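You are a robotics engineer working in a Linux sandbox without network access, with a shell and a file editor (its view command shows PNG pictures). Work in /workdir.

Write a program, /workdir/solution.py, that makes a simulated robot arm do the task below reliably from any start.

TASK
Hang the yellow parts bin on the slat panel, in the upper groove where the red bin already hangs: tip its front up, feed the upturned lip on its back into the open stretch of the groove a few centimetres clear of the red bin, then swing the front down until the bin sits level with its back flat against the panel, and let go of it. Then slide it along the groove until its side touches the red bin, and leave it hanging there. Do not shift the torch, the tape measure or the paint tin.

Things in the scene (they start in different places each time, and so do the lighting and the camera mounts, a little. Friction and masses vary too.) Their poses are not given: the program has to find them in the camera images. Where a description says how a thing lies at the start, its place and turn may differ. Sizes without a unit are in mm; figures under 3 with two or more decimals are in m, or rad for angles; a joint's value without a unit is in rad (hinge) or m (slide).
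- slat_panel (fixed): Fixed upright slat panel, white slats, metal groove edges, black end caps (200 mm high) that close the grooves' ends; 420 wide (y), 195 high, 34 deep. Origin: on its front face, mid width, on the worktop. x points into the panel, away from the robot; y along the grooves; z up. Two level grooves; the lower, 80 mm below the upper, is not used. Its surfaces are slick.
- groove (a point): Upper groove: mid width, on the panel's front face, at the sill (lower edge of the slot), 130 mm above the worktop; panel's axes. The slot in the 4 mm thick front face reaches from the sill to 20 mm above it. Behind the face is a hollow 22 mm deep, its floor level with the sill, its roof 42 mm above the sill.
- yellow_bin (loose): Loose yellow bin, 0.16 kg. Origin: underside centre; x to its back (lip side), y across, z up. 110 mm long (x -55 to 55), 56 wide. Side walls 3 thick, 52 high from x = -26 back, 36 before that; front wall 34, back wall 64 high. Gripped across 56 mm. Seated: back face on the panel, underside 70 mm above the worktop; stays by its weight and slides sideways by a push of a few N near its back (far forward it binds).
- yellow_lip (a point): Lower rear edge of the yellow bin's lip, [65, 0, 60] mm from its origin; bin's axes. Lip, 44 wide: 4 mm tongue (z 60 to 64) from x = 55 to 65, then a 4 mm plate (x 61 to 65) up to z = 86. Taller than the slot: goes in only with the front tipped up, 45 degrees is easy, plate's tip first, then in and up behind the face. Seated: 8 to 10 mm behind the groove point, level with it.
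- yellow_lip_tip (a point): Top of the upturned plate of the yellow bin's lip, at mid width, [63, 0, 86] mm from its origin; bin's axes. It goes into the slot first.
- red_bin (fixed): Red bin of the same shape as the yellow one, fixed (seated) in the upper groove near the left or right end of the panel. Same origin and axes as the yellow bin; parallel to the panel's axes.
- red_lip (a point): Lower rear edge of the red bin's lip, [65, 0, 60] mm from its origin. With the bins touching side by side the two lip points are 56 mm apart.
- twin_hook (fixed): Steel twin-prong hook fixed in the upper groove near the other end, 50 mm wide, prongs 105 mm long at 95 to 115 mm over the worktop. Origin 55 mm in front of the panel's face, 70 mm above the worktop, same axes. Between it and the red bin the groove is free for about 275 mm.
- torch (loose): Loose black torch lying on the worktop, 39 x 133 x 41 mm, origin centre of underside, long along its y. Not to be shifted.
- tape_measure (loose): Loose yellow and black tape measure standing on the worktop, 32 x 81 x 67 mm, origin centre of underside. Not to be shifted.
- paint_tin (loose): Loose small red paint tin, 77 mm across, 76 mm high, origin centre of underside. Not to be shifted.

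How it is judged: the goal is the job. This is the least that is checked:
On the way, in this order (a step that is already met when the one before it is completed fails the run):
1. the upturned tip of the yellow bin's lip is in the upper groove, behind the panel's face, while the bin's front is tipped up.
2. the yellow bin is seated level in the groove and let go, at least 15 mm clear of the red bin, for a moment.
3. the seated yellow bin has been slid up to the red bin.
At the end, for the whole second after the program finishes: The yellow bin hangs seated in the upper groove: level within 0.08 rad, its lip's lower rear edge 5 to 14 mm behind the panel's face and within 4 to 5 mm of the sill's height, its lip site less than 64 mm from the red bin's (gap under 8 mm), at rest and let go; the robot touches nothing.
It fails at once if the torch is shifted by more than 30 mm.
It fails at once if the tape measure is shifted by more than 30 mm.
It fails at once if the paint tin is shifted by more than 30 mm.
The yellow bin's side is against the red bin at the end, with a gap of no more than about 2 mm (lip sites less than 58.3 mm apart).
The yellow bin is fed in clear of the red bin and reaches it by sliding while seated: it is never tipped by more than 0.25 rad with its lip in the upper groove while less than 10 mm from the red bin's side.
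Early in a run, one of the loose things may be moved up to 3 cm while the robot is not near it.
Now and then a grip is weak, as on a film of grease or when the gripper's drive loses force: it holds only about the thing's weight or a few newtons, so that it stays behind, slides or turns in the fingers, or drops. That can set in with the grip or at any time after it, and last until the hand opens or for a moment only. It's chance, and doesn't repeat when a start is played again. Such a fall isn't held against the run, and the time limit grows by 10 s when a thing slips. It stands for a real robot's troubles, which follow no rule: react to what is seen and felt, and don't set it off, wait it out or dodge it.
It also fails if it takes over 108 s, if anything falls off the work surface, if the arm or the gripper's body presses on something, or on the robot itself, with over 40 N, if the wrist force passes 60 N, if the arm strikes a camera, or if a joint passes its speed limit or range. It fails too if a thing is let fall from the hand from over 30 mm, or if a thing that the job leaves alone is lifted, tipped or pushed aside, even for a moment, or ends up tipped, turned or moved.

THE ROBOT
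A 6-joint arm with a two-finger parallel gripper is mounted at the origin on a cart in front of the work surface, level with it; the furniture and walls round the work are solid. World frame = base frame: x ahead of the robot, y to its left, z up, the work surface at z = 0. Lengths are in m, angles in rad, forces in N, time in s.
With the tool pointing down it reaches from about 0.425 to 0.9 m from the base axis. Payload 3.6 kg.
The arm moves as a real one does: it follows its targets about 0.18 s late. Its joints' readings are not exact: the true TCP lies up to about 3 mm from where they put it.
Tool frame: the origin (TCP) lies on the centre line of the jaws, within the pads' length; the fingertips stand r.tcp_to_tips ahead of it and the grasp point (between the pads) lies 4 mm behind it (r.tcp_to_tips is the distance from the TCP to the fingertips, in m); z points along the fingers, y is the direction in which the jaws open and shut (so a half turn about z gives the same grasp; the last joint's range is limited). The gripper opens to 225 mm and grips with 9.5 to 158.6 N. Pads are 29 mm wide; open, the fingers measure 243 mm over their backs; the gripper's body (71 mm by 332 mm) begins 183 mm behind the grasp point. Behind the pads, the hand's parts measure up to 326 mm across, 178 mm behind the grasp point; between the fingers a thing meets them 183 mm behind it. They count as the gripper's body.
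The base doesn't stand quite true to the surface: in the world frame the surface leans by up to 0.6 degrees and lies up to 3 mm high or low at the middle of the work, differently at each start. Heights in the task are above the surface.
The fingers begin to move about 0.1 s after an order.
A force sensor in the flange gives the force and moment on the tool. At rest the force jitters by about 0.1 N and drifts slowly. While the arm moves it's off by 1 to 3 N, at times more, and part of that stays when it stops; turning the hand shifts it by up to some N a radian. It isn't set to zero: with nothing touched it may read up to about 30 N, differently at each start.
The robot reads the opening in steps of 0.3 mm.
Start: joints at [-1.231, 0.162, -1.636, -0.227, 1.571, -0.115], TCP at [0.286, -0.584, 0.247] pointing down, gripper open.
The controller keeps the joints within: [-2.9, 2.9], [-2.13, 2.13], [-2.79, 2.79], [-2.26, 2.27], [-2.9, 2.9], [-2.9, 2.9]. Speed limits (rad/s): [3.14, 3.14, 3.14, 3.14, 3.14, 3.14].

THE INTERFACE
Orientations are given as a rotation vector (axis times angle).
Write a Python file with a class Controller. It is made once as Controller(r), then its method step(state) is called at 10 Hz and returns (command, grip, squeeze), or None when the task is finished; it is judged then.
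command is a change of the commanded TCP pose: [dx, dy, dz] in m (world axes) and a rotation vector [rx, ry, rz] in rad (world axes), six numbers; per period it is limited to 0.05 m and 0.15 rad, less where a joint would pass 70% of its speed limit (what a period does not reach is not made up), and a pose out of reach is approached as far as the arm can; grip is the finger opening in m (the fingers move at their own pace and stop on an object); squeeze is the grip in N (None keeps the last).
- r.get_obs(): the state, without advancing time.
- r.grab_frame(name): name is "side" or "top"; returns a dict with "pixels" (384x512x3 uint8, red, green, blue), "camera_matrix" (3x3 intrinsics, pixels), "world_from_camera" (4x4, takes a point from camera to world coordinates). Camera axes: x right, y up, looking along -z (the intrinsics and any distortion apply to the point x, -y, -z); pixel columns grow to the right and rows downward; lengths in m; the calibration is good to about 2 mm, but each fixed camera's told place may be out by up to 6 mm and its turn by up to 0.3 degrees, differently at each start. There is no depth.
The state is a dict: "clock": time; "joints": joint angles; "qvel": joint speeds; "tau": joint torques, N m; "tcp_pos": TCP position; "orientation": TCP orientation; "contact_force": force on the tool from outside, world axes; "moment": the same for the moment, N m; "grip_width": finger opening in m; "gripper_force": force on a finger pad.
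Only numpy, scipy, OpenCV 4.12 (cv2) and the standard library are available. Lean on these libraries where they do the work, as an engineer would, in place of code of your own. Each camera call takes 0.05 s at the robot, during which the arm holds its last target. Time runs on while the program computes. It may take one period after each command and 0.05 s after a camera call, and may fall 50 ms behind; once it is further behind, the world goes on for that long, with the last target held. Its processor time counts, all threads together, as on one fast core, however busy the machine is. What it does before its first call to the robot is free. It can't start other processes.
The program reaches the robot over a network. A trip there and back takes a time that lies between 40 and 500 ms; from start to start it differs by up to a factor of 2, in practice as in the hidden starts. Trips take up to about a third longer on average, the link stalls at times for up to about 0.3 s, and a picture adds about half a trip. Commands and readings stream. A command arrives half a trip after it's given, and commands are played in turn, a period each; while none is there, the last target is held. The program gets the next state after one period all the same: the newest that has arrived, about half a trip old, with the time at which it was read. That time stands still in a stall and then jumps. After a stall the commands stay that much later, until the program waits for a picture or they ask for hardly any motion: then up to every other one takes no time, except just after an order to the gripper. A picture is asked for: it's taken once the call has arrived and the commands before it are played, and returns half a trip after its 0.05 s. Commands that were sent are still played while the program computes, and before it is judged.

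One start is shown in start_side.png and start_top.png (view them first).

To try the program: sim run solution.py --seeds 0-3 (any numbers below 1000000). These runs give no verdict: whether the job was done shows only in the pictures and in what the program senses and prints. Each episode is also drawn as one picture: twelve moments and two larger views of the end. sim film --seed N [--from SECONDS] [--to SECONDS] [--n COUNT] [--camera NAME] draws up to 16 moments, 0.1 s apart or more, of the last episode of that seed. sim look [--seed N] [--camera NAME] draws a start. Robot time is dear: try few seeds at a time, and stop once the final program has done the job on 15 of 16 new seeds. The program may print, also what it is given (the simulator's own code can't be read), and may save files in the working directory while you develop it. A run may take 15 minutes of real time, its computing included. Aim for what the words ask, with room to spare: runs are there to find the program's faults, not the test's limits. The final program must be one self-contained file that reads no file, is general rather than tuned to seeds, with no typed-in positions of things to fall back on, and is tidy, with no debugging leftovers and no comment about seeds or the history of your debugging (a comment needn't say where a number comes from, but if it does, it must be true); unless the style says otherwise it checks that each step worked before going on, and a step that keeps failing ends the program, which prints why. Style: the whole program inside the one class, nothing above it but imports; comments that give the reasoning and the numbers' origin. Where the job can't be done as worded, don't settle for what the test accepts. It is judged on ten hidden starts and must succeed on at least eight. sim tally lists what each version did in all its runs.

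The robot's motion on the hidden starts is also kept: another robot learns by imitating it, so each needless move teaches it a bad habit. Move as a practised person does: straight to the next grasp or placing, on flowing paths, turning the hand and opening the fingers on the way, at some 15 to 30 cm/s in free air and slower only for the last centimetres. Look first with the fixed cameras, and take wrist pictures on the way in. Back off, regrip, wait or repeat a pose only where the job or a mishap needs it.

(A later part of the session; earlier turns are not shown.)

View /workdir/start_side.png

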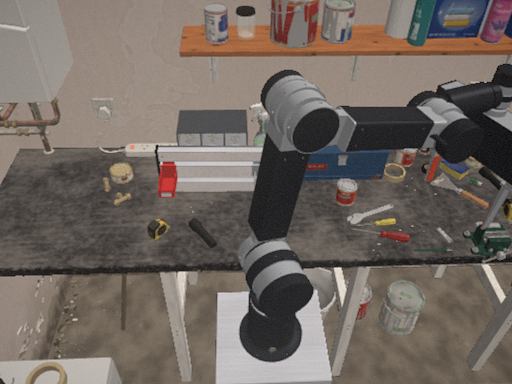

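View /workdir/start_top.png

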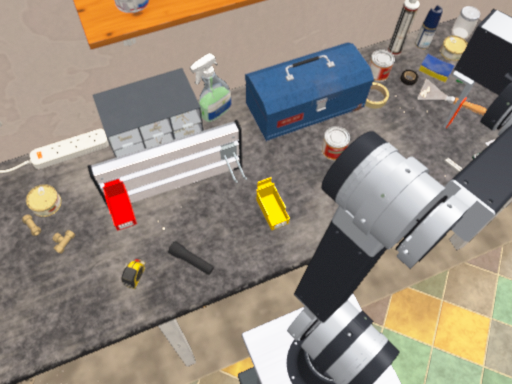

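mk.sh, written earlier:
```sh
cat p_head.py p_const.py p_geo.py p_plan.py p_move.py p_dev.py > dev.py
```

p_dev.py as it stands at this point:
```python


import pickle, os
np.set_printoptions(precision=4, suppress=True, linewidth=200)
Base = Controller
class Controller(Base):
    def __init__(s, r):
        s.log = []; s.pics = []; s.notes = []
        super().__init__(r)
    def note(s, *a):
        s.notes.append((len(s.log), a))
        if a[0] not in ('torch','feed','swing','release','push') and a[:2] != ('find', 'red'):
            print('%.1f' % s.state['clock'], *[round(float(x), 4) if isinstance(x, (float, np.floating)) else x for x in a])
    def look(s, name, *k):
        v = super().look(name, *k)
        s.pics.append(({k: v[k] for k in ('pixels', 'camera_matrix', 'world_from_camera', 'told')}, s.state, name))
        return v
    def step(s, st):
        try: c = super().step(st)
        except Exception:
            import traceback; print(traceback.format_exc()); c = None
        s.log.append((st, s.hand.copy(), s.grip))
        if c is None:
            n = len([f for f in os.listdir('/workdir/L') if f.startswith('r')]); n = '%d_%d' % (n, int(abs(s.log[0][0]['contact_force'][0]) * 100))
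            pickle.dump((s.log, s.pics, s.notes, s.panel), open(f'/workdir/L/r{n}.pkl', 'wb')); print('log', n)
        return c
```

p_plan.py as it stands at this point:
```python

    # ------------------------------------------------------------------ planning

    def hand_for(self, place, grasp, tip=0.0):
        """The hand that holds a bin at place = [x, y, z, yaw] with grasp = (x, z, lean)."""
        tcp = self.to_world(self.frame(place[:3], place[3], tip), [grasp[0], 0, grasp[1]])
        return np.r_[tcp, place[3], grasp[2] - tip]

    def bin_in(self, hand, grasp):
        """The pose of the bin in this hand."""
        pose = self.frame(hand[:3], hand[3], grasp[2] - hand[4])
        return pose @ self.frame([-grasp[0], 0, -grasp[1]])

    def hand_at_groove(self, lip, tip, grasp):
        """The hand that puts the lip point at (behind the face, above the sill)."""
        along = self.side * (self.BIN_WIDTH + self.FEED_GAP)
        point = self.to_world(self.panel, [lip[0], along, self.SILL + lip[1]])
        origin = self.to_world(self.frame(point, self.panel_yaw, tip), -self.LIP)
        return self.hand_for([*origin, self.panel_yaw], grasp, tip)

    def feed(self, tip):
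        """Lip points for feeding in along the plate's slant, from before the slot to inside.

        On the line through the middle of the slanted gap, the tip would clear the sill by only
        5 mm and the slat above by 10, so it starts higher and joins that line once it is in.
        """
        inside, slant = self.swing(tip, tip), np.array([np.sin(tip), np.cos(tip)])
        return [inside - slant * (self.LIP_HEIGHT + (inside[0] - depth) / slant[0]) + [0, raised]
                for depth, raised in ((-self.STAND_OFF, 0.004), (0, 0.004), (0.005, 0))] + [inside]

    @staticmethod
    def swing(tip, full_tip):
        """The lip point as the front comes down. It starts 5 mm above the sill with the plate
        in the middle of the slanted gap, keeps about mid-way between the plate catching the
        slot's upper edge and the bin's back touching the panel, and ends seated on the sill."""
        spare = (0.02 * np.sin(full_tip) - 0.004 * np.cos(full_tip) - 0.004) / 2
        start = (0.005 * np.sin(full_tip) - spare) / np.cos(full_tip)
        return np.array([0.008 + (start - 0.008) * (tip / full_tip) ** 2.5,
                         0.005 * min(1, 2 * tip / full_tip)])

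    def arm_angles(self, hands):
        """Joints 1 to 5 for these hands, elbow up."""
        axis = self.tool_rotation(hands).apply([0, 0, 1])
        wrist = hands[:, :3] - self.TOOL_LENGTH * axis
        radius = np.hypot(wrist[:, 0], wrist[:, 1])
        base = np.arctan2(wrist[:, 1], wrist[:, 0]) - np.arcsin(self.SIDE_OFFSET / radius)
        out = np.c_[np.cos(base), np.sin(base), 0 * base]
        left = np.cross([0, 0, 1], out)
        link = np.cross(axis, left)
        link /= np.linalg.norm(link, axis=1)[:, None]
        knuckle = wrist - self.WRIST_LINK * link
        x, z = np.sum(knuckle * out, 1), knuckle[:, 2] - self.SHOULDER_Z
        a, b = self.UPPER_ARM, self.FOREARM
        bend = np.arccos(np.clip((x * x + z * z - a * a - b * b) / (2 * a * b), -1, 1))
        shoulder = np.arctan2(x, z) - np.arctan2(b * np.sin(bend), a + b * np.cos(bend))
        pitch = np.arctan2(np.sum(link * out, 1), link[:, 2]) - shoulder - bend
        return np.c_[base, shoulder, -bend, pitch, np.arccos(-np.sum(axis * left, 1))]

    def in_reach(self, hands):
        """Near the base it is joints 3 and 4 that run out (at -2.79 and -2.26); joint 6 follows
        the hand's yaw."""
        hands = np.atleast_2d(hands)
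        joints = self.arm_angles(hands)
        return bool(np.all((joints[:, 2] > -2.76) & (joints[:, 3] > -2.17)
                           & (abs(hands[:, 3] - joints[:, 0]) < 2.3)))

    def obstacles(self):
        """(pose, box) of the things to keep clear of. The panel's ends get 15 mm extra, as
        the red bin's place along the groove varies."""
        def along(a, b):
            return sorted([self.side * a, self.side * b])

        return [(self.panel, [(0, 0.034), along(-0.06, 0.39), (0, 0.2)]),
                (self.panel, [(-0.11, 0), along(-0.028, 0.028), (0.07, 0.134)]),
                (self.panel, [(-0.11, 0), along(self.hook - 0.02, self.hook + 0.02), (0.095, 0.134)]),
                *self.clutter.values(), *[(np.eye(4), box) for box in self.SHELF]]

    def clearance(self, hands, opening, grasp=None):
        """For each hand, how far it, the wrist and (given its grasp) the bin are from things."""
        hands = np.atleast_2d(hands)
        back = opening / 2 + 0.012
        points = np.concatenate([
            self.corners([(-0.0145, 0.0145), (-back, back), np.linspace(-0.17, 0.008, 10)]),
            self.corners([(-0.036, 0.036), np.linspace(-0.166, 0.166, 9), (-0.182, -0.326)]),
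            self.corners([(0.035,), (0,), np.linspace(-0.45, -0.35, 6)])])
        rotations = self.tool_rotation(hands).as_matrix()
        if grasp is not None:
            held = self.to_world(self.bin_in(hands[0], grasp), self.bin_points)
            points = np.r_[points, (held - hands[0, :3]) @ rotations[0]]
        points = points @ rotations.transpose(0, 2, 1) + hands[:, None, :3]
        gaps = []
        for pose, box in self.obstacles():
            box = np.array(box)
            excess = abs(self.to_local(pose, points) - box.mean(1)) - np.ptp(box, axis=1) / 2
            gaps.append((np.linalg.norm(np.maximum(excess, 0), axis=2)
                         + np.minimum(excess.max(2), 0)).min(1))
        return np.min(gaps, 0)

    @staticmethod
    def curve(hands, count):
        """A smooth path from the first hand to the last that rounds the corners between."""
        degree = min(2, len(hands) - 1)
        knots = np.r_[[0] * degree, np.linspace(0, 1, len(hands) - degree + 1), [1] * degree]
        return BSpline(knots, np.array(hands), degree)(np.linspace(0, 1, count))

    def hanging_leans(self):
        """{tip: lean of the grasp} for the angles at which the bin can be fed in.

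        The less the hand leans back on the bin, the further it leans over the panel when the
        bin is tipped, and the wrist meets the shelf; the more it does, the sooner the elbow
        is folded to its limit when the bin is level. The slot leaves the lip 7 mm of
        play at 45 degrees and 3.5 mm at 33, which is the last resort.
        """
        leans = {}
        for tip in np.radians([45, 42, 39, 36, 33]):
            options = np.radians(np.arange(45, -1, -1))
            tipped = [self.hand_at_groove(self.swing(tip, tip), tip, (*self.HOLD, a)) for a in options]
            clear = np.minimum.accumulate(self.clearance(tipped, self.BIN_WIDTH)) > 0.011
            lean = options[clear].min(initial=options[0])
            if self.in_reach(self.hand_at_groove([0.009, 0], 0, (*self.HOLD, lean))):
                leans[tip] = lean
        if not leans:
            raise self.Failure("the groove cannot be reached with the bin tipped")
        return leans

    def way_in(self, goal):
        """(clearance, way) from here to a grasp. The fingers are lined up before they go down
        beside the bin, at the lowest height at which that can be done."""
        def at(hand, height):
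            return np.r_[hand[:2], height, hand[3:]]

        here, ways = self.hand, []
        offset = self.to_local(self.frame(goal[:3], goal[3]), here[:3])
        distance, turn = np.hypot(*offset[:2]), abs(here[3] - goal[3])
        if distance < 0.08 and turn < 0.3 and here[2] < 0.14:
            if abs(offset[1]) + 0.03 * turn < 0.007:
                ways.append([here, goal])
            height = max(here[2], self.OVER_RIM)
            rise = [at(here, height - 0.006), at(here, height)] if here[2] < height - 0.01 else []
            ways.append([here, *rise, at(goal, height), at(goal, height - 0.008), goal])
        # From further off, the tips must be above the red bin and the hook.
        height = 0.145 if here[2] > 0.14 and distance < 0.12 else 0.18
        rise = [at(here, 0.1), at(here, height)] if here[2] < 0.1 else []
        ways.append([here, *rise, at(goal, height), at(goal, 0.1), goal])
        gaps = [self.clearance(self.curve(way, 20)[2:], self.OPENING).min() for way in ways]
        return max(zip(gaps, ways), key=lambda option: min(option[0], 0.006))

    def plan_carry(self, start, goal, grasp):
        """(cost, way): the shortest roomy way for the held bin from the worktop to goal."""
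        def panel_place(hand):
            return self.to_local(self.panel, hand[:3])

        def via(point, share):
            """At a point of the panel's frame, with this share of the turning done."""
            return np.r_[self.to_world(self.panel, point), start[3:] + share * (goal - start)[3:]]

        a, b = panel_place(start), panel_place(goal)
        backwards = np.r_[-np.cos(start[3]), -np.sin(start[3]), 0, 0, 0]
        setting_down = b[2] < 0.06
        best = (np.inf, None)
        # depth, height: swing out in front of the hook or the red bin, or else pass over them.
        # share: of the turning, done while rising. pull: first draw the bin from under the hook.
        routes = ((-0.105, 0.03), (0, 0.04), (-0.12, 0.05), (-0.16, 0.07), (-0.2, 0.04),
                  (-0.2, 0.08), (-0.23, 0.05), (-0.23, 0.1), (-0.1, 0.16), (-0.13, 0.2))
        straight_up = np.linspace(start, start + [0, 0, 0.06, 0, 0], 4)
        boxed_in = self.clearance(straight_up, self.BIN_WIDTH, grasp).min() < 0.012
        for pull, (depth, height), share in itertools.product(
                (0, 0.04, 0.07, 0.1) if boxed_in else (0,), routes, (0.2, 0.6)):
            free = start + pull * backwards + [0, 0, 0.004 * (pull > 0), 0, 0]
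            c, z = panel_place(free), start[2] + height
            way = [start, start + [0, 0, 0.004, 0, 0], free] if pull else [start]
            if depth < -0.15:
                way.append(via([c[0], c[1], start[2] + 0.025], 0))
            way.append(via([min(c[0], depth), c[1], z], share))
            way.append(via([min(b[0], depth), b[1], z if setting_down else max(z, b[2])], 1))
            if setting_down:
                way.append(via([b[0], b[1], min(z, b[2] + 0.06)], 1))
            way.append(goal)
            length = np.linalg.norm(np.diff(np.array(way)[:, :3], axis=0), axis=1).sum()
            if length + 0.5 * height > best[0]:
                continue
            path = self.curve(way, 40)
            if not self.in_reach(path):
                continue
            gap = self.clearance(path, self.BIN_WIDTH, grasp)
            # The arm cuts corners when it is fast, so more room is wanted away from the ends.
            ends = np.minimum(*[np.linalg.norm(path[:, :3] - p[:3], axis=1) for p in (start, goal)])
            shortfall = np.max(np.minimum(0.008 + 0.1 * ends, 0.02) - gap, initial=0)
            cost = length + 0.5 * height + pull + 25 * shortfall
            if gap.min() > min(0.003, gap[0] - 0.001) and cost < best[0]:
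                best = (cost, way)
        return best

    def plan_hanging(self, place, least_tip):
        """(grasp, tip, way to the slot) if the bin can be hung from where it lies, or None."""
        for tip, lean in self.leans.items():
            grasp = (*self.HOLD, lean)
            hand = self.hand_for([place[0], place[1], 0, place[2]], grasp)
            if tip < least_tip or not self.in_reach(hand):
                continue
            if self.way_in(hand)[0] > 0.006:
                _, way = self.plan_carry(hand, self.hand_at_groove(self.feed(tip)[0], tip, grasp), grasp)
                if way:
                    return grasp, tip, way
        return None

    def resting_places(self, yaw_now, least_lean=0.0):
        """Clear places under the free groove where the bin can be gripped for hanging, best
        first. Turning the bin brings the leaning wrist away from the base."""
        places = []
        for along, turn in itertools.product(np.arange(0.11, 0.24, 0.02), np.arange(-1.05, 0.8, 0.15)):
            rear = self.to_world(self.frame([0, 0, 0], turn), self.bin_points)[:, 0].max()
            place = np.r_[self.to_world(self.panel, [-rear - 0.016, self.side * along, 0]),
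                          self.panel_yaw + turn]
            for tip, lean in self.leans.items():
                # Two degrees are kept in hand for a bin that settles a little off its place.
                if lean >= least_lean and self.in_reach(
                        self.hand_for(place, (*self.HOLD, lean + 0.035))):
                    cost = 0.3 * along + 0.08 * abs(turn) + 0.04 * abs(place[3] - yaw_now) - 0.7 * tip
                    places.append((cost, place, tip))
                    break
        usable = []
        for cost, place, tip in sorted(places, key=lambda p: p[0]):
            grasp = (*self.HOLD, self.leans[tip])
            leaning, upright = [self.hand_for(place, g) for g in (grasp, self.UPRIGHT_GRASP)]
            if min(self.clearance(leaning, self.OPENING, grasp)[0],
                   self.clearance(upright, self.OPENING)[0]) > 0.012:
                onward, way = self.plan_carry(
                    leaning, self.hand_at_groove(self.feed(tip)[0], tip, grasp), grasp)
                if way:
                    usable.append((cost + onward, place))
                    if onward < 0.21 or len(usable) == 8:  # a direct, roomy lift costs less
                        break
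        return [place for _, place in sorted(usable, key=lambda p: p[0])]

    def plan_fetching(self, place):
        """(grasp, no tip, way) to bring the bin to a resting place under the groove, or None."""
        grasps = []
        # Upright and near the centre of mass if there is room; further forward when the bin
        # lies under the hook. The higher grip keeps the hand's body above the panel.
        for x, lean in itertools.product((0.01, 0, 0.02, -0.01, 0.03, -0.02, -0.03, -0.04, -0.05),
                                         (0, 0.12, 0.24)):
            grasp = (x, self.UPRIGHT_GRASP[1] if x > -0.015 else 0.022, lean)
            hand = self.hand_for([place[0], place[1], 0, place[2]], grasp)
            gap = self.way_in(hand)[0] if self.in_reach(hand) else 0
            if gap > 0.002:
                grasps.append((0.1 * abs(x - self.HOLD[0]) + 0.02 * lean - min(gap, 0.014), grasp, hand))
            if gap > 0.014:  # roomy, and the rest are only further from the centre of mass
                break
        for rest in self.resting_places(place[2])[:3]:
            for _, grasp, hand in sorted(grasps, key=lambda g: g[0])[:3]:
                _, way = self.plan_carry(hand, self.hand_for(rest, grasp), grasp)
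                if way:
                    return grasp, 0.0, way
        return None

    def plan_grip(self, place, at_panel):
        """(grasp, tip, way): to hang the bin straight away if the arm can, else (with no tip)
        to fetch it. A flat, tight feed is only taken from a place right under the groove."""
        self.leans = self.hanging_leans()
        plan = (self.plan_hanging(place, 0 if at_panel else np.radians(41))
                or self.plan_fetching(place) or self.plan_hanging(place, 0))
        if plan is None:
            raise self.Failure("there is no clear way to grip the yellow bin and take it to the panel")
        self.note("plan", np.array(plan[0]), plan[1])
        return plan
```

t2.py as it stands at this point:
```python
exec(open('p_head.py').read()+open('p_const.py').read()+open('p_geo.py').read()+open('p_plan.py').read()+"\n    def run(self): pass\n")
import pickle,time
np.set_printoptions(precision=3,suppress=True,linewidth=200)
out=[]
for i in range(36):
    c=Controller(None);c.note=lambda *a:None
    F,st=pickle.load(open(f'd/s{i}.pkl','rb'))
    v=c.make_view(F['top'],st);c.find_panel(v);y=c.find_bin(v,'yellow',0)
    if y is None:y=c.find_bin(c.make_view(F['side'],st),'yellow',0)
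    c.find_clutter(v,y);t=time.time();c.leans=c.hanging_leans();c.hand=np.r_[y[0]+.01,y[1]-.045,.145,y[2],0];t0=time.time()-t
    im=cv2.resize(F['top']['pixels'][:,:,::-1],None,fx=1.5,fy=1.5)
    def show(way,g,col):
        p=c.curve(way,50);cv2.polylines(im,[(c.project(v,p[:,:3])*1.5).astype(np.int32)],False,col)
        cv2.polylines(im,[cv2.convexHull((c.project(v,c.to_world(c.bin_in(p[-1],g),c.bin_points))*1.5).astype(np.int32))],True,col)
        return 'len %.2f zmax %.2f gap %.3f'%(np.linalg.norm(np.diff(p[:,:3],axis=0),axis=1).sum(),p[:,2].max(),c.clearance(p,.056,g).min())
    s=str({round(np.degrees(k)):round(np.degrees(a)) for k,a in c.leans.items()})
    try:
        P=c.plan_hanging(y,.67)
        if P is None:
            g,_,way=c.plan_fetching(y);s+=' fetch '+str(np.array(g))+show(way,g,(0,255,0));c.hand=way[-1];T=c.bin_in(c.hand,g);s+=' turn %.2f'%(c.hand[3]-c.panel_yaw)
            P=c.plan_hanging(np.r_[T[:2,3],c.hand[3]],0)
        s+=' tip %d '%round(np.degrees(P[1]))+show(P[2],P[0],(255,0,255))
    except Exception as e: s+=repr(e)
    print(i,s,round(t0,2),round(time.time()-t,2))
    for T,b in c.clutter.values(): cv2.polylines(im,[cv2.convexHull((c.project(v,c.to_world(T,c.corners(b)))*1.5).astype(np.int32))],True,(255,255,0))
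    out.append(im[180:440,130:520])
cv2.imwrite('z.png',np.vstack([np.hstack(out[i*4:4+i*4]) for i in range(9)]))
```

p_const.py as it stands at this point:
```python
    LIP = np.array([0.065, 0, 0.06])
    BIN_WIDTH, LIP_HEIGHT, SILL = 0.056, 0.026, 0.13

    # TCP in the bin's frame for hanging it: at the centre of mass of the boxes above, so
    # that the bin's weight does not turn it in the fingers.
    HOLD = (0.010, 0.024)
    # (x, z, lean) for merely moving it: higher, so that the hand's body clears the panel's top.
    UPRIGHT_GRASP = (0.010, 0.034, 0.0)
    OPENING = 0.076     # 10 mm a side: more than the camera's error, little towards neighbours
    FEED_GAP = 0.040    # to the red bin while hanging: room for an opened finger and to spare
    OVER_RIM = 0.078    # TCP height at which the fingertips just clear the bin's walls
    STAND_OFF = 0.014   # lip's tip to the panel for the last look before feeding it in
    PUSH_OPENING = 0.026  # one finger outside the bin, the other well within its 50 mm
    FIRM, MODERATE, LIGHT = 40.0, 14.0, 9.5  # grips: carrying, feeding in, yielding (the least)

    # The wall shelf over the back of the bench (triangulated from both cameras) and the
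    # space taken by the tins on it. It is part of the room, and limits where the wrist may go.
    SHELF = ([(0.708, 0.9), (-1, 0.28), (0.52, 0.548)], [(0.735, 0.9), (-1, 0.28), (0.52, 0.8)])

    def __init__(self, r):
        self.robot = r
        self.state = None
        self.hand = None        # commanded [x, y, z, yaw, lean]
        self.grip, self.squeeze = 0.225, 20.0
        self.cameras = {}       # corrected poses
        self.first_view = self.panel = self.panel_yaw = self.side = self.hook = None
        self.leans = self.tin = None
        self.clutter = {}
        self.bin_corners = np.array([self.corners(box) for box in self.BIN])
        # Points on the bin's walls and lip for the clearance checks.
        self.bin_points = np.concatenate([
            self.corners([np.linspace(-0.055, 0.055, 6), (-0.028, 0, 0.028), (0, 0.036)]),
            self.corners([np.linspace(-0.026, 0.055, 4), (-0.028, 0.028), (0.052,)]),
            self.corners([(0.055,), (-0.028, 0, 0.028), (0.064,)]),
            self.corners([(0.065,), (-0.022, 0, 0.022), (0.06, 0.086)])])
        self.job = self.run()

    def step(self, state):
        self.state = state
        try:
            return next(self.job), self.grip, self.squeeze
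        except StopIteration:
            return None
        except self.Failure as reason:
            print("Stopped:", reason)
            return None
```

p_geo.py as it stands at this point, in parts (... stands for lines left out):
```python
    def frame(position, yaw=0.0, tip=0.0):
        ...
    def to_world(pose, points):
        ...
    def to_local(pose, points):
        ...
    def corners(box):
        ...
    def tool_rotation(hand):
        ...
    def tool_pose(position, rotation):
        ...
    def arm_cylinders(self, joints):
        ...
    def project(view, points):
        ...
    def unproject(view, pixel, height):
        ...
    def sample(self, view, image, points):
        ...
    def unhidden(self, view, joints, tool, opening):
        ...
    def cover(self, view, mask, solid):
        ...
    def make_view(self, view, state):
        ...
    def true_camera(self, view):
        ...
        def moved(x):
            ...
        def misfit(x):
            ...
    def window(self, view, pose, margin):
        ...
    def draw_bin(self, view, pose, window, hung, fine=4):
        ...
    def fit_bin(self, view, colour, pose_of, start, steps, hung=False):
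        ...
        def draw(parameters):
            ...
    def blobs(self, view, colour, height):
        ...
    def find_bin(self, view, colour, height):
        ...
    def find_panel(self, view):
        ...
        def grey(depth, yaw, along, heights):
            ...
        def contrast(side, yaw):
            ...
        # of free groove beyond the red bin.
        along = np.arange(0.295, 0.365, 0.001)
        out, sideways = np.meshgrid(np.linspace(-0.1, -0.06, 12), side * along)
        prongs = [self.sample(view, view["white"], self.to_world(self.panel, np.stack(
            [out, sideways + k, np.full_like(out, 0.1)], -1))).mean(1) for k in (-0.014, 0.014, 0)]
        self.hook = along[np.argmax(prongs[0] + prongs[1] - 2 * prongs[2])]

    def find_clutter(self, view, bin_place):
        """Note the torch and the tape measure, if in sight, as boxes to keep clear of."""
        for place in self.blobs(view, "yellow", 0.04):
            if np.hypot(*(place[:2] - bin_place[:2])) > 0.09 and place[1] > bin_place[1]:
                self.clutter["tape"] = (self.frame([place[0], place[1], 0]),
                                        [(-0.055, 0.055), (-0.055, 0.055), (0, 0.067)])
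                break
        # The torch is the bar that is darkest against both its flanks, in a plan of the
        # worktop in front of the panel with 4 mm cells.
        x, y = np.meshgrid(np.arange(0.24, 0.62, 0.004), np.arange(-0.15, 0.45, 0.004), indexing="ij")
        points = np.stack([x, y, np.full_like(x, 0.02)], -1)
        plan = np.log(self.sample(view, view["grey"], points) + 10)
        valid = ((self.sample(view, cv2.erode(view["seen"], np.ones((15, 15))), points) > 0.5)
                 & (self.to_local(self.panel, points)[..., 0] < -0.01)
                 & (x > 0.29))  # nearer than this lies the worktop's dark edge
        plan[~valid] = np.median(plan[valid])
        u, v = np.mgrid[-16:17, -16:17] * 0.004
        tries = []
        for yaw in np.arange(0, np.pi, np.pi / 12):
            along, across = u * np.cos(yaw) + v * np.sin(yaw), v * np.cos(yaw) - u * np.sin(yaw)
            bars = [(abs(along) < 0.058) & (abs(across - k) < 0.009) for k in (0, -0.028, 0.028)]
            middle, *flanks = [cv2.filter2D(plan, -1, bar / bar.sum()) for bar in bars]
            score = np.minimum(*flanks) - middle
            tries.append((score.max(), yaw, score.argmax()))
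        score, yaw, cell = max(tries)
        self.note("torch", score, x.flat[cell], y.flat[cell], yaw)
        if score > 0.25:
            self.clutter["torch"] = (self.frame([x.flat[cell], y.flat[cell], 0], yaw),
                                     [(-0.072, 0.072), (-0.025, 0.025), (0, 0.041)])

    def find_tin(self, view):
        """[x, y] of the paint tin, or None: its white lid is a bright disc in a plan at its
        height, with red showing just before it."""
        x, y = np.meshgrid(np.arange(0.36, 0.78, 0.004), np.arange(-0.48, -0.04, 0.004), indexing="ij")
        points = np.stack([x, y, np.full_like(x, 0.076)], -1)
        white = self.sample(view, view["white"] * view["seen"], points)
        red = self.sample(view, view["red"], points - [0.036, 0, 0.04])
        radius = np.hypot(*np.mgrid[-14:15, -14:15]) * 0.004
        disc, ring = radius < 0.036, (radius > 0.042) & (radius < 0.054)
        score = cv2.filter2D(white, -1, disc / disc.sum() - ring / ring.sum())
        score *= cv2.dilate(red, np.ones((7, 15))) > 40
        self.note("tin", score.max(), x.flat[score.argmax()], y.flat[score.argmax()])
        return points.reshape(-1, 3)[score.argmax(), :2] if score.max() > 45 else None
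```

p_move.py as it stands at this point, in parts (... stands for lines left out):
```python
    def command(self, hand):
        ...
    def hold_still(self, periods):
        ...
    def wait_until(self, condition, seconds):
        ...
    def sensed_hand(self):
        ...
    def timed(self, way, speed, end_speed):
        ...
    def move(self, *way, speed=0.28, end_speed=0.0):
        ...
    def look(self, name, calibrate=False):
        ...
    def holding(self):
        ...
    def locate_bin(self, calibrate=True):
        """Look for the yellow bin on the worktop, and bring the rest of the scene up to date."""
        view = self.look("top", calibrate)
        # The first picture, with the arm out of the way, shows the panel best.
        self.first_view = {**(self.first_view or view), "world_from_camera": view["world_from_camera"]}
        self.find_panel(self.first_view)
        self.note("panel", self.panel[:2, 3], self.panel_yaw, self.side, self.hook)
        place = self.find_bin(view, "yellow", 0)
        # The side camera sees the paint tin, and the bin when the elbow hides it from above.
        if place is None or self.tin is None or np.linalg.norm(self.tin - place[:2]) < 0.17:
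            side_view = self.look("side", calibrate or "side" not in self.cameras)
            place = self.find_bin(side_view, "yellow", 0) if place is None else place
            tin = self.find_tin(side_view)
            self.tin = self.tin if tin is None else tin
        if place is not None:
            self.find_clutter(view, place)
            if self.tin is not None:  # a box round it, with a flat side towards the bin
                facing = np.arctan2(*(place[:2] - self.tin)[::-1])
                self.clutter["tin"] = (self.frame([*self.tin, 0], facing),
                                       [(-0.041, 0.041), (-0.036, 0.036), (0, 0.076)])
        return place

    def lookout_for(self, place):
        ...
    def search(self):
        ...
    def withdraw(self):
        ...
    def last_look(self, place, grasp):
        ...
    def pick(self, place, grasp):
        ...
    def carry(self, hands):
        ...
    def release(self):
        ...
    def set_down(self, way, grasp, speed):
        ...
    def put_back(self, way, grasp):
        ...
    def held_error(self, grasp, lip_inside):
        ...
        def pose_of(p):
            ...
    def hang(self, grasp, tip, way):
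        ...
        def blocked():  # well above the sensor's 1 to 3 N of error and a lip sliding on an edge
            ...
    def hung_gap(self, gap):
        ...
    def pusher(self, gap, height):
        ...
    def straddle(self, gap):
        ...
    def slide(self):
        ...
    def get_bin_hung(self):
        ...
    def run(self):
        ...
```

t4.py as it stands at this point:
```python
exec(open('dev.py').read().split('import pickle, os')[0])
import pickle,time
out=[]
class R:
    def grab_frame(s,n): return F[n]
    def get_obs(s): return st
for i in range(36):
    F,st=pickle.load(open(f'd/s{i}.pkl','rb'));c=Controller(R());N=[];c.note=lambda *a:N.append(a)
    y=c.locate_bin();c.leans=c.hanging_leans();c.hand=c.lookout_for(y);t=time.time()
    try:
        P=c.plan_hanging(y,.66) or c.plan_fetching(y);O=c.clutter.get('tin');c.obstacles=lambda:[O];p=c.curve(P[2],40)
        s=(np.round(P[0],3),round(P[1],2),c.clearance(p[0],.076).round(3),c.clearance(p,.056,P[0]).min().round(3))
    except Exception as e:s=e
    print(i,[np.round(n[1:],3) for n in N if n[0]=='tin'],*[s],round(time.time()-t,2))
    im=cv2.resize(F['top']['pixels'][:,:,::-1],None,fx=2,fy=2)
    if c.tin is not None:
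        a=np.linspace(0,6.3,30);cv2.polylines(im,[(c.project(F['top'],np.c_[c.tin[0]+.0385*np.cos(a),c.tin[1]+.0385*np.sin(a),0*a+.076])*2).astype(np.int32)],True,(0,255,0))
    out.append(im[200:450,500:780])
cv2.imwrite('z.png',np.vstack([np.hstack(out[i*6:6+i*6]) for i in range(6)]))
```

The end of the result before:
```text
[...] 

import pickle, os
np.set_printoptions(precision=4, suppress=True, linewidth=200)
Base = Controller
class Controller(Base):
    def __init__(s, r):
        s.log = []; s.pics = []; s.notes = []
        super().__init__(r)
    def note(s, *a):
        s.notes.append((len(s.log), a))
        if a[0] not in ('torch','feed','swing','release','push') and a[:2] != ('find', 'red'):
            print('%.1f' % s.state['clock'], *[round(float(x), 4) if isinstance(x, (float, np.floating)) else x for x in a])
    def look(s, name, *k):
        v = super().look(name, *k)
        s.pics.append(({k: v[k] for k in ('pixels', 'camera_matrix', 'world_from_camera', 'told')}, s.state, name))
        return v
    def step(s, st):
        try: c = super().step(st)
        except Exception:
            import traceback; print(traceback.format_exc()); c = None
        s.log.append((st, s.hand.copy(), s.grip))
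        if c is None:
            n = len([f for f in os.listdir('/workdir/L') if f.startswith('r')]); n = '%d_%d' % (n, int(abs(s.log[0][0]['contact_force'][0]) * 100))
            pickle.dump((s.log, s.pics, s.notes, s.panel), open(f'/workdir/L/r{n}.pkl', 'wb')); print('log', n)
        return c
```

```bash
cd /workdir; diff dev.py i0.006.py; cat hv.py; sim tally | tail -40
```

```text
1068a1069,1074
> B2=Controller
> class Controller(B2):
>     n=0
>     def pick(s,place,grasp):
>         s.n+=1
>         return (yield from super().pick(place,(grasp[0]+(0.006 if s.n==1 else 0),*grasp[1:])))
import pickle,glob,sys,numpy as np,cv2
exec(open('dev.py').read().split('import pickle, os')[0])
c=Controller(None);out=[]
for r in sys.argv[1:]:
    l,pics,notes,P=pickle.load(open(glob.glob(f'L/r{r}_*')[0],'rb'));row=[]
    for f,st,n in pics[1:]:
        u=c.project(f,st['tcp_pos']*[1,1,0]+[0,0,min(st['tcp_pos'][2],.11)]).astype(int);im=cv2.copyMakeBorder(f['pixels'][:,:,::-1],50,50,50,50,0)
        row.append(cv2.resize(im[u[1]:u[1]+100,u[0]+5:u[0]+95],None,fx=3.4,fy=3.4,interpolation=cv2.INTER_CUBIC))
    while len(row)%6:row.append(row[0]*0)
    out+=[np.hstack(row[i:i+6]) for i in range(0,len(row),6)]
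cv2.imwrite('z.png',np.vstack(out))
versions 1-4: 38 runs
version 5, dev.py: 1 runs, on seeds 0; peak wrist force 53 N, highest fall 0 mm, largest shift of a thing to be left alone 0 mm
version 6, dev.py: 3 runs, on seeds 5,8,21; peak wrist force 25 N, highest fall 1 mm, largest shift of a thing to be left alone 1 mm
version 7, dev.py: 6 runs, on seeds 6-7,20,22,29-30; peak wrist force 24 N, highest fall 1 mm, largest shift of a thing to be left alone 1 mm
version 8, pr.py: 4 runs, on seeds 0,7,22,29; peak wrist force 0 N, highest fall 0 mm, largest shift of a thing to be left alone 1 mm
version 9, pr.py: 4 runs, on seeds 7,20,22,29; peak wrist force 4 N, highest fall 0 mm, largest shift of a thing to be left alone 1 mm
version 10, dev.py: 4 runs, on seeds 6-7,22,30; peak wrist force 23 N, highest fall 0 mm, largest shift of a thing to be left alone 0 mm
version 11, i0.006.py: 1 runs, on seeds 29; peak wrist force 31 N, highest fall 45 mm, largest shift of a thing to be left alone 1 mm
version 12, i-0.006.py: 1 runs, on seeds 29; peak wrist force 12 N, highest fall 1 mm, largest shift of a thing to be left alone 1 mm
version 13, idrop.py: 2 runs, on seeds 7,21; peak wrist force 27 N, highest fall 122 mm, largest shift of a thing to be left alone 3 mm
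version 14, i0.006.py: 1 runs, on seeds 29; peak wrist force 23 N, highest fall 0 mm, largest shift of a thing to be left alone 1 mm
version 15, i0.012.py: 1 runs, on seeds 29; peak wrist force 24 N, highest fall 1 mm, largest shift of a thing to be left alone 1 mm
version 16, i-0.011.py: 1 runs, on seeds 29; peak wrist force 12 N, highest fall 2 mm, largest shift of a thing to be left alone 1 mm
The program as it stands hasn't run.
```

```bash
cd /workdir; sh mk.sh; for e in 0.005 -0.005; do cp dev.py j$e.py; cat >> j$e.py <<EOF
B2=Controller
class Controller(B2):
    n=0
    def pick(s,place,grasp):
        s.n+= grasp[1]==s.HOLD[1]
        return (yield from super().pick(place,(grasp[0]+($e if s.n==1 else 0),*grasp[1:])))
EOF
done; (sim run j0.005.py --seeds 36-37; sim run j-0.005.py --seeds 36-37) 2>&1 | grep -v -E "find|panel|tin "
```

```text
seed 36: stopped at 9.83 s: the force at the wrist passed 60 N (9.83 s, 1.17 s of it while the program computed)
  peaks (forces smoothed over 0.04 s; joint_speed as a share of its limit): {'wrist_N': 60.15, 'joint_speed': 0.24}
  printed:
    3.5 plan [0.01  0.034 0.   ] 0.0
    6.0 plan [-0.04   0.022  0.   ] 0.0
    8.5 gripped 0.056 39.2875
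seed 37: ran (29.13 s, 0.82 s of it while the program computed)
  peaks (forces smoothed over 0.04 s; joint_speed as a share of its limit): {'wrist_N': 12.1, 'joint_speed': 0.44}
  printed:
    4.2 plan [0.01  0.034 0.   ] 0.0
    7.6 gripped 0.056 39.7979
    11.4 plan [0.01   0.024  0.4712] 0.733
    13.7 gripped 0.056 39.8216
    16.2 held [-0.007   0.0014 -0.0076] 0.8131 0.9173
    18.5 held [-0.003   0.0009 -0.051 ] 0.6648 0.9233
    18.5 force [-0.1775 -0.0003 -0.4839]
    24.2 hung -0.0013 0.0405 0.5192 0.9307
    26.1 red True 0.003
    27.7 hung -0.0009 0.0001 0.8192 0.9681
    The yellow bin hangs against the red one.
    log 22_849
seed 36 drawn, picture: /workdir/pics/film_69_36.png
seed 37 drawn, picture: /workdir/pics/film_69_37.png
2 run
seed 36: stopped at 9.83 s: the force at the wrist passed 60 N (9.83 s, 1.16 s of it while the program computed)
  peaks (forces smoothed over 0.04 s; joint_speed as a share of its limit): {'wrist_N': 60.21, 'joint_speed': 0.24}
  printed:
    3.5 plan [0.01  0.034 0.   ] 0.0
    6.0 plan [-0.04   0.022  0.   ] 0.0
    8.5 gripped 0.056 39.8303
seed 37: ran (29.34 s, 0.84 s of it while the program computed)
  peaks (forces smoothed over 0.04 s; joint_speed as a share of its limit): {'wrist_N': 16.91, 'joint_speed': 0.44}
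  printed:
    4.2 plan [0.01  0.034 0.   ] 0.0
    7.7 gripped 0.056 39.8508
    11.6 plan [0.01   0.024  0.4712] 0.733
    14.1 gripped 0.056 39.853
    16.5 held [-0.0035  0.0022 -0.0071] 0.7889 0.9256
    18.8 held [ 0.0019  0.0016 -0.0509] 0.6495 0.925
    18.8 force [-0.2062  0.0467  0.3352]
    24.4 hung -0.0012 0.0406 0.5192 0.9345
    26.3 red True 0.003
    27.9 hung -0.0009 0.0001 0.816 0.967
    The yellow bin hangs against the red one.
    log 23_849
seed 36 drawn, picture: /workdir/pics/film_71_36.png
seed 37 drawn, picture: /workdir/pics/film_71_37.png
2 run
```

```bash
cd /workdir; sim film --seed 36 --from 5.5 --to 9.8 --n 12 --camera top; sim film --seed 36 --from 7.6 --to 9.8 --n 8 --camera side
```

View /workdir/pics/film_71_36.png

```text
picture: /workdir/pics/part_1_36.png
picture: /workdir/pics/part_2_36.png
```

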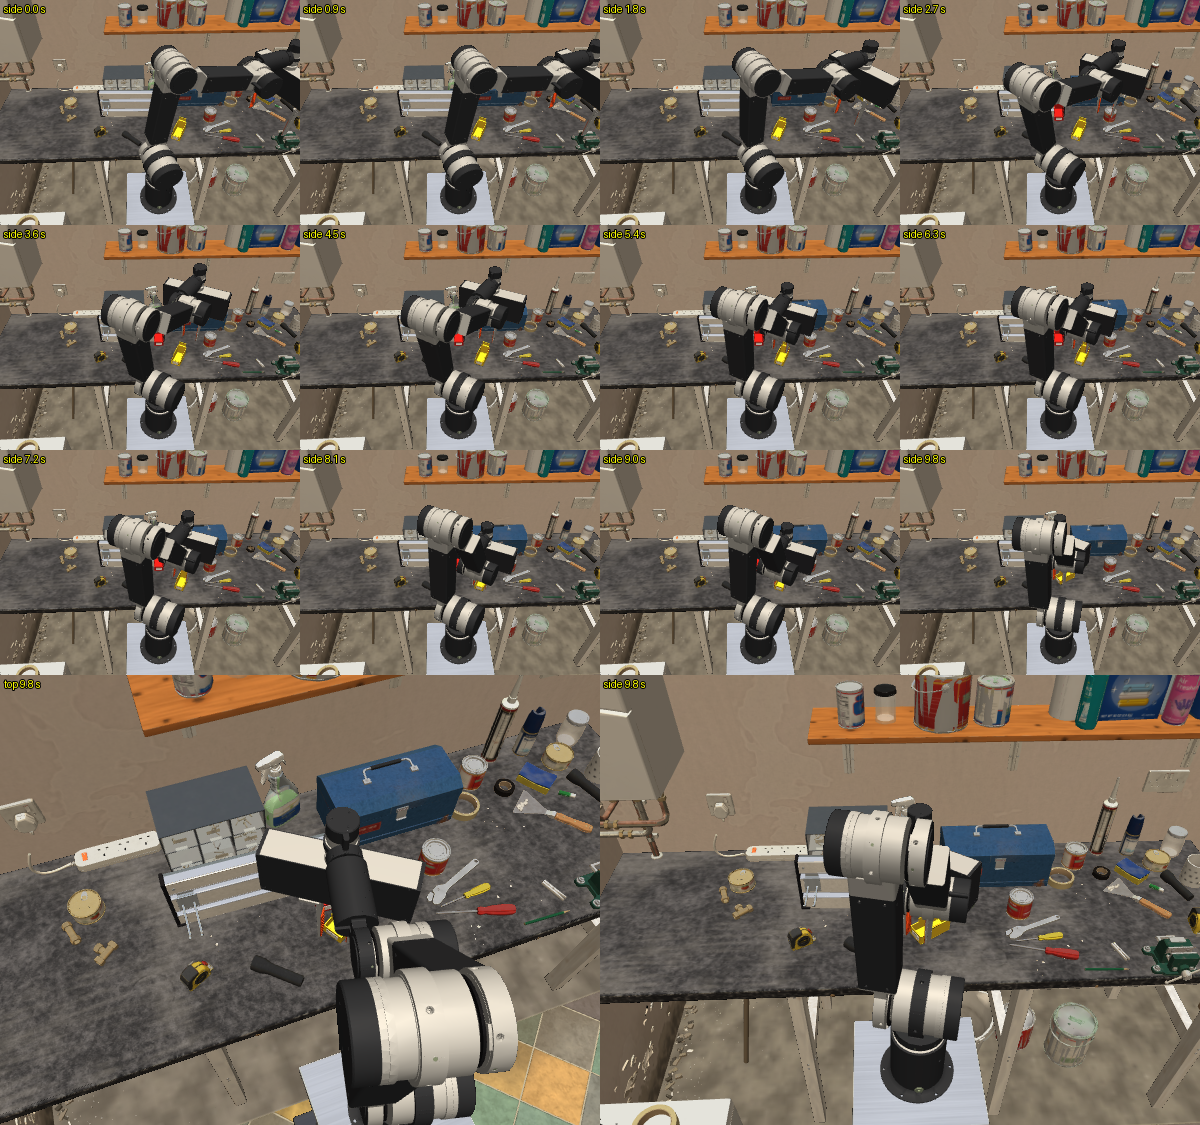

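View /workdir/pics/part_1_36.png

```bash
cd /workdir; python3 - <<'E'
s=open('p_dev.py').read()
s=s.replace("        if c is None:\n","        if s.notes and s.notes[-1][1][0]=='gripped' and s.notes[-1][0]==len(s.log)-1 and len(s.log)<110: pickle.dump((s.log, s.pics, s.notes, s.panel), open('/workdir/L/early.pkl', 'wb'))\n        if c is None:\n")
open('p_dev.py','w').write(s)
E
sh mk.sh; sim run dev.py --seeds 36
```

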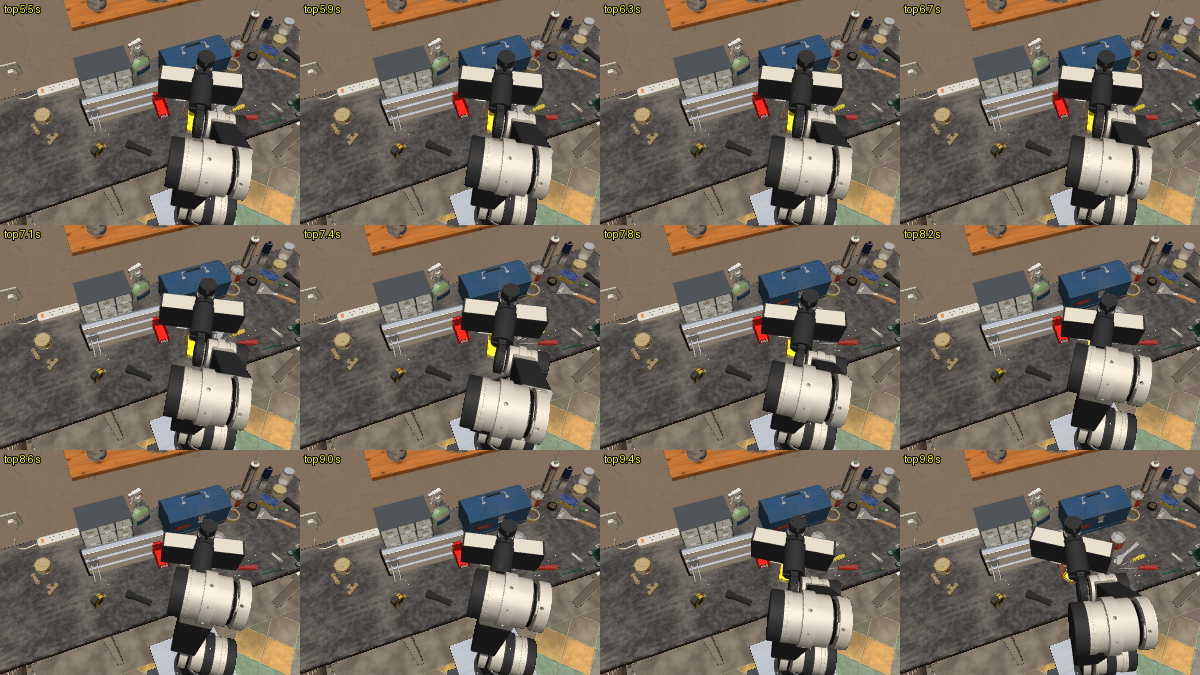

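```text
seed 36: stopped at 9.96 s: the force at the wrist passed 60 N (9.96 s, 1.21 s of it while the program computed)
  peaks (forces smoothed over 0.04 s; joint_speed as a share of its limit): {'wrist_N': 60.68, 'joint_speed': 0.23}
  printed:
    0.2 panel [ 0.5809 -0.0417] -0.0334 1 0.33
    0.2 find yellow [ 0.4207 -0.1575 -0.4737] 0.9918 0.9507 [281, 1339]
    0.7 tin 104.5276 0.548 -0.372
    3.5 panel [ 0.58   -0.0371] -0.0307 1 0.33
    3.5 find yellow [ 0.42   -0.1534 -0.4714] 1.0 0.9463 [270, 1348]
    3.5 plan [0.01  0.034 0.   ] 0.0
    5.7 panel [ 0.58   -0.0371] -0.0307 1 0.33
    5.7 find yellow [0.4259 0.3156 2.8038] 1.0 0.1462 [454, 496]
    5.7 find yellow [ 0.421  -0.1753 -0.4509] 0.0263 0.7879 [14, 25]
    6.2 find yellow [ 0.4217 -0.1749 -0.4634] 0.8052 0.9261 [86, 481]
    6.2 tin 57.5401 0.464 -0.168
    6.2 plan [-0.04   0.022  0.   ] 0.0
    8.6 gripped 0.056 40.0007
seed 36 drawn, picture: /workdir/pics/film_72_36.png
1 run
```

```bash
cd /workdir; python3 - <<'E'
def sub(f,a,b):
    s=open(f).read(); assert s.count(a)==1,(f,a,s.count(a)); open(f,'w').write(s.replace(a,b))
sub('p_plan.py','''    def clearance(self, hands, opening, grasp=None):
        """For each hand, how far it, the wrist and (given its grasp) the bin are from things."""
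''','''    def clearance(self, hands, opening, grasp=None):
        """[obstacle, hand]: how far the hand, wrist and (given its grasp) bin are from each."""
''')
sub('p_plan.py','        return np.min(gaps, 0)\n','        return np.array(gaps)\n')
sub('p_plan.py','self.clearance(tipped, self.BIN_WIDTH)) > 0.011','self.clearance(tipped, self.BIN_WIDTH).min(0)) > 0.011')
sub('p_plan.py','''            if gap.min() > min(0.003, gap[0] - 0.001) and cost < best[0]:
''','''            # The bin may start close to a thing, but must then come no closer to that thing.
            if np.all(gap.min(1) > np.minimum(0.003, gap[:, 0] - 0.001)) and cost < best[0]:
''')
sub('p_plan.py','''self.clearance(leaning, self.OPENING, grasp)[0],
                   self.clearance(upright, self.OPENING)[0])''','''self.clearance(leaning, self.OPENING, grasp).min(),
                   self.clearance(upright, self.OPENING).min())''')
sub('p_plan.py','''    def obstacles(self):''','''    def obstacles(self):''')
sub('p_const.py','''        self.leans = self.tin = None
        self.clutter = {}
''','''        self.leans = None
        self.sightings = {}     # name: (score, [x, y]) of the loose things
        self.clutter = {}       # name: (pose, box)
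''')
sub('p_geo.py','''    def find_clutter(self, view, bin_place):''','''    def believe(self, name, score, place):
        """Whether to take a sighting of a loose thing. When the arm hides the thing, the best
        match is something else: so one further off than a thing is moved (3 cm, and some error)
        counts only if it matches better than all before it."""
        best, known = self.sightings.get(name, (-np.inf, place))
        if score <= best and np.linalg.norm(place - known) > 0.045:
            return False
        self.sightings[name] = (max(score, best), place)
        return True

    def find_clutter(self, view, bin_place):''')
sub('p_geo.py','''        if score > 0.25:
            self.clutter["torch"] = (self.frame([x.flat[cell], y.flat[cell], 0], yaw),
                                     [(-0.072, 0.072), (-0.025, 0.025), (0, 0.041)])
''','''        place = np.array([x.flat[cell], y.flat[cell]])
        if score > 0.25 and self.believe("torch", score, place):
            self.clutter["torch"] = (self.frame([*place, 0], yaw),
                                     [(-0.072, 0.072), (-0.025, 0.025), (0, 0.041)])
''')
sub('p_geo.py','''        """[x, y] of the paint tin, or None: its white lid is a bright disc in a plan at its
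        height, with red showing just before it."""''','''        """Note the paint tin, if in sight: its white lid is a bright disc in a plan at its
        height, with red showing just before it."""''')
sub('p_geo.py','''        return points.reshape(-1, 3)[score.argmax(), :2] if score.max() > 45 else None
''','''        if score.max() > 45:
            self.believe("tin", score.max(), points.reshape(-1, 3)[score.argmax(), :2])
''')
sub('p_move.py','''        if place is None or self.tin is None or np.linalg.norm(self.tin - place[:2]) < 0.17:
''','''        _, tin = self.sightings.get("tin", (0, None))
        if place is None or tin is None or np.linalg.norm(tin - place[:2]) < 0.17:
''')
sub('p_move.py','''            tin = self.find_tin(side_view)
            self.tin = self.tin if tin is None else tin
        if place is not None:
            self.find_clutter(view, place)
            if self.tin is not None:  # a box round it, with a flat side towards the bin
                facing = np.arctan2(*(place[:2] - self.tin)[::-1])
                self.clutter["tin"] = (self.frame([*self.tin, 0], facing),
''','''            self.find_tin(side_view)
            _, tin = self.sightings.get("tin", (0, None))
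        if place is not None:
            self.find_clutter(view, place)
            # A box round the tin, with a flat side towards the bin. Their middles cannot be
            # closer than their half widths together: such a tin is a mistake.
            if tin is not None and np.linalg.norm(tin - place[:2]) > 0.06:
                facing = np.arctan2(*(place[:2] - tin)[::-1])
                self.clutter["tin"] = (self.frame([*tin, 0], facing),
''')
E
grep -n "clearance(" p_*.py; cat t4.py; cat t5.py; ls d | head -50
```

```text
p_plan.py:78:    def clearance(self, hands, opening, grasp=None):
p_plan.py:118:            clear = np.minimum.accumulate(self.clearance(tipped, self.BIN_WIDTH).min(0)) > 0.011
p_plan.py:145:        gaps = [self.clearance(self.curve(way, 20)[2:], self.OPENING).min() for way in ways]
p_plan.py:166:        boxed_in = self.clearance(straight_up, self.BIN_WIDTH, grasp).min() < 0.012
p_plan.py:185:            gap = self.clearance(path, self.BIN_WIDTH, grasp)
p_plan.py:227:            if min(self.clearance(leaning, self.OPENING, grasp).min(),
p_plan.py:228:                   self.clearance(upright, self.OPENING).min()) > 0.012:
exec(open('dev.py').read().split('import pickle, os')[0])
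import pickle,time
out=[]
class R:
    def grab_frame(s,n): return F[n]
    def get_obs(s): return st
for i in range(36):
    F,st=pickle.load(open(f'd/s{i}.pkl','rb'));c=Controller(R());N=[];c.note=lambda *a:N.append(a)
    y=c.locate_bin();c.leans=c.hanging_leans();c.hand=c.lookout_for(y);t=time.time()
    try:
        P=c.plan_hanging(y,.66) or c.plan_fetching(y);O=c.clutter.get('tin');c.obstacles=lambda:[O];p=c.curve(P[2],40)
        s=(np.round(P[0],3),round(P[1],2),c.clearance(p[0],.076).round(3),c.clearance(p,.056,P[0]).min().round(3))
    except Exception as e:s=e
    print(i,[np.round(n[1:],3) for n in N if n[0]=='tin'],*[s],round(time.time()-t,2))
    im=cv2.resize(F['top']['pixels'][:,:,::-1],None,fx=2,fy=2)
    if c.tin is not None:
        a=np.linspace(0,6.3,30);cv2.polylines(im,[(c.project(F['top'],np.c_[c.tin[0]+.0385*np.cos(a),c.tin[1]+.0385*np.sin(a),0*a+.076])*2).astype(np.int32)],True,(0,255,0))
    out.append(im[200:450,500:780])
cv2.imwrite('z.png',np.vstack([np.hstack(out[i*6:6+i*6]) for i in range(6)]))
exec(open('dev.py').read().split('import pickle, os')[0])
import pickle,time,glob
np.set_printoptions(precision=3,suppress=True,linewidth=200)
class R:
    def grab_frame(s,n): return F[n]
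    def get_obs(s): return st
out=[]
for i in range(36):
    F,st=pickle.load(open(f'd/s{i}.pkl','rb'));c=Controller(R());c.note=lambda *a:None
    y=c.locate_bin();t=time.time();h=c.lookout_for(y);t=time.time()-t
    m=c.unhidden(c.first_view,c.arm_angles(h[None])[0],c.tool_pose(h[:3],c.tool_rotation(h)),.076)
    print(i,round(c.hook,3),h[:3]-[*y[:2],0],c.sample(c.first_view,m,c.to_world(c.frame([*y[:2],0],y[2]),c.bin_points)).mean().round(2),round(t,3))
    im=cv2.resize(F['top']['pixels'][:,:,::-1],None,fx=4,fy=4,interpolation=cv2.INTER_CUBIC);u=(c.project(F['top'],c.to_world(c.panel,c.corners([(-.11,0),(c.side*(c.hook-.02),c.side*(c.hook+.02)),(.1,)])))*4+1.5).astype(np.int32)
    cv2.polylines(im,[cv2.convexHull(u)],True,(0,255,0));u=u.mean(0).astype(int);out.append(im[u[1]-90:u[1]+90,u[0]-80:u[0]+80])
cv2.imwrite('z.png',np.vstack([np.hstack(out[i*9:9+i*9]) for i in range(4)]))
l,pics,notes,P=pickle.load(open(glob.glob('L/r5_*')[0],'rb'));c=Controller(R());c.note=lambda *a:None;F={'side':pics[1][0]}
F['top'],st=pics[0][:2];c.locate_bin();F['top'],st=pics[-1][:2];c.hand=l[-1][1];y=c.locate_bin();c.leans=c.hanging_leans();print(c.hand,y,c.leans,c.clutter)
O=c.obstacles();g=(.01,.024,list(c.leans.values())[0]);h=c.hand_for([*y[:2],0,y[2]],g);print(c.in_reach(h),c.way_in(h))
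for o in O:c.obstacles=lambda:[o];print(c.clearance(c.curve(c.way_in(h),12),.076),c.clearance(h,.056,g))
s0.pkl
s1.pkl
s10.pkl
s11.pkl
s12.pkl
s13.pkl
s14.pkl
s15.pkl
s16.pkl
s17.pkl
s18.pkl
s19.pkl
s2.pkl
s20.pkl
s21.pkl
s22.pkl
s23.pkl
s24.pkl
s25.pkl
s26.pkl
s27.pkl
s28.pkl
s29.pkl
s3.pkl
s30.pkl
s31.pkl
s32.pkl
s33.pkl
s34.pkl
s35.pkl
s4.pkl
s5.pkl
s6.pkl
s7.pkl
s8.pkl
s9.pkl
```

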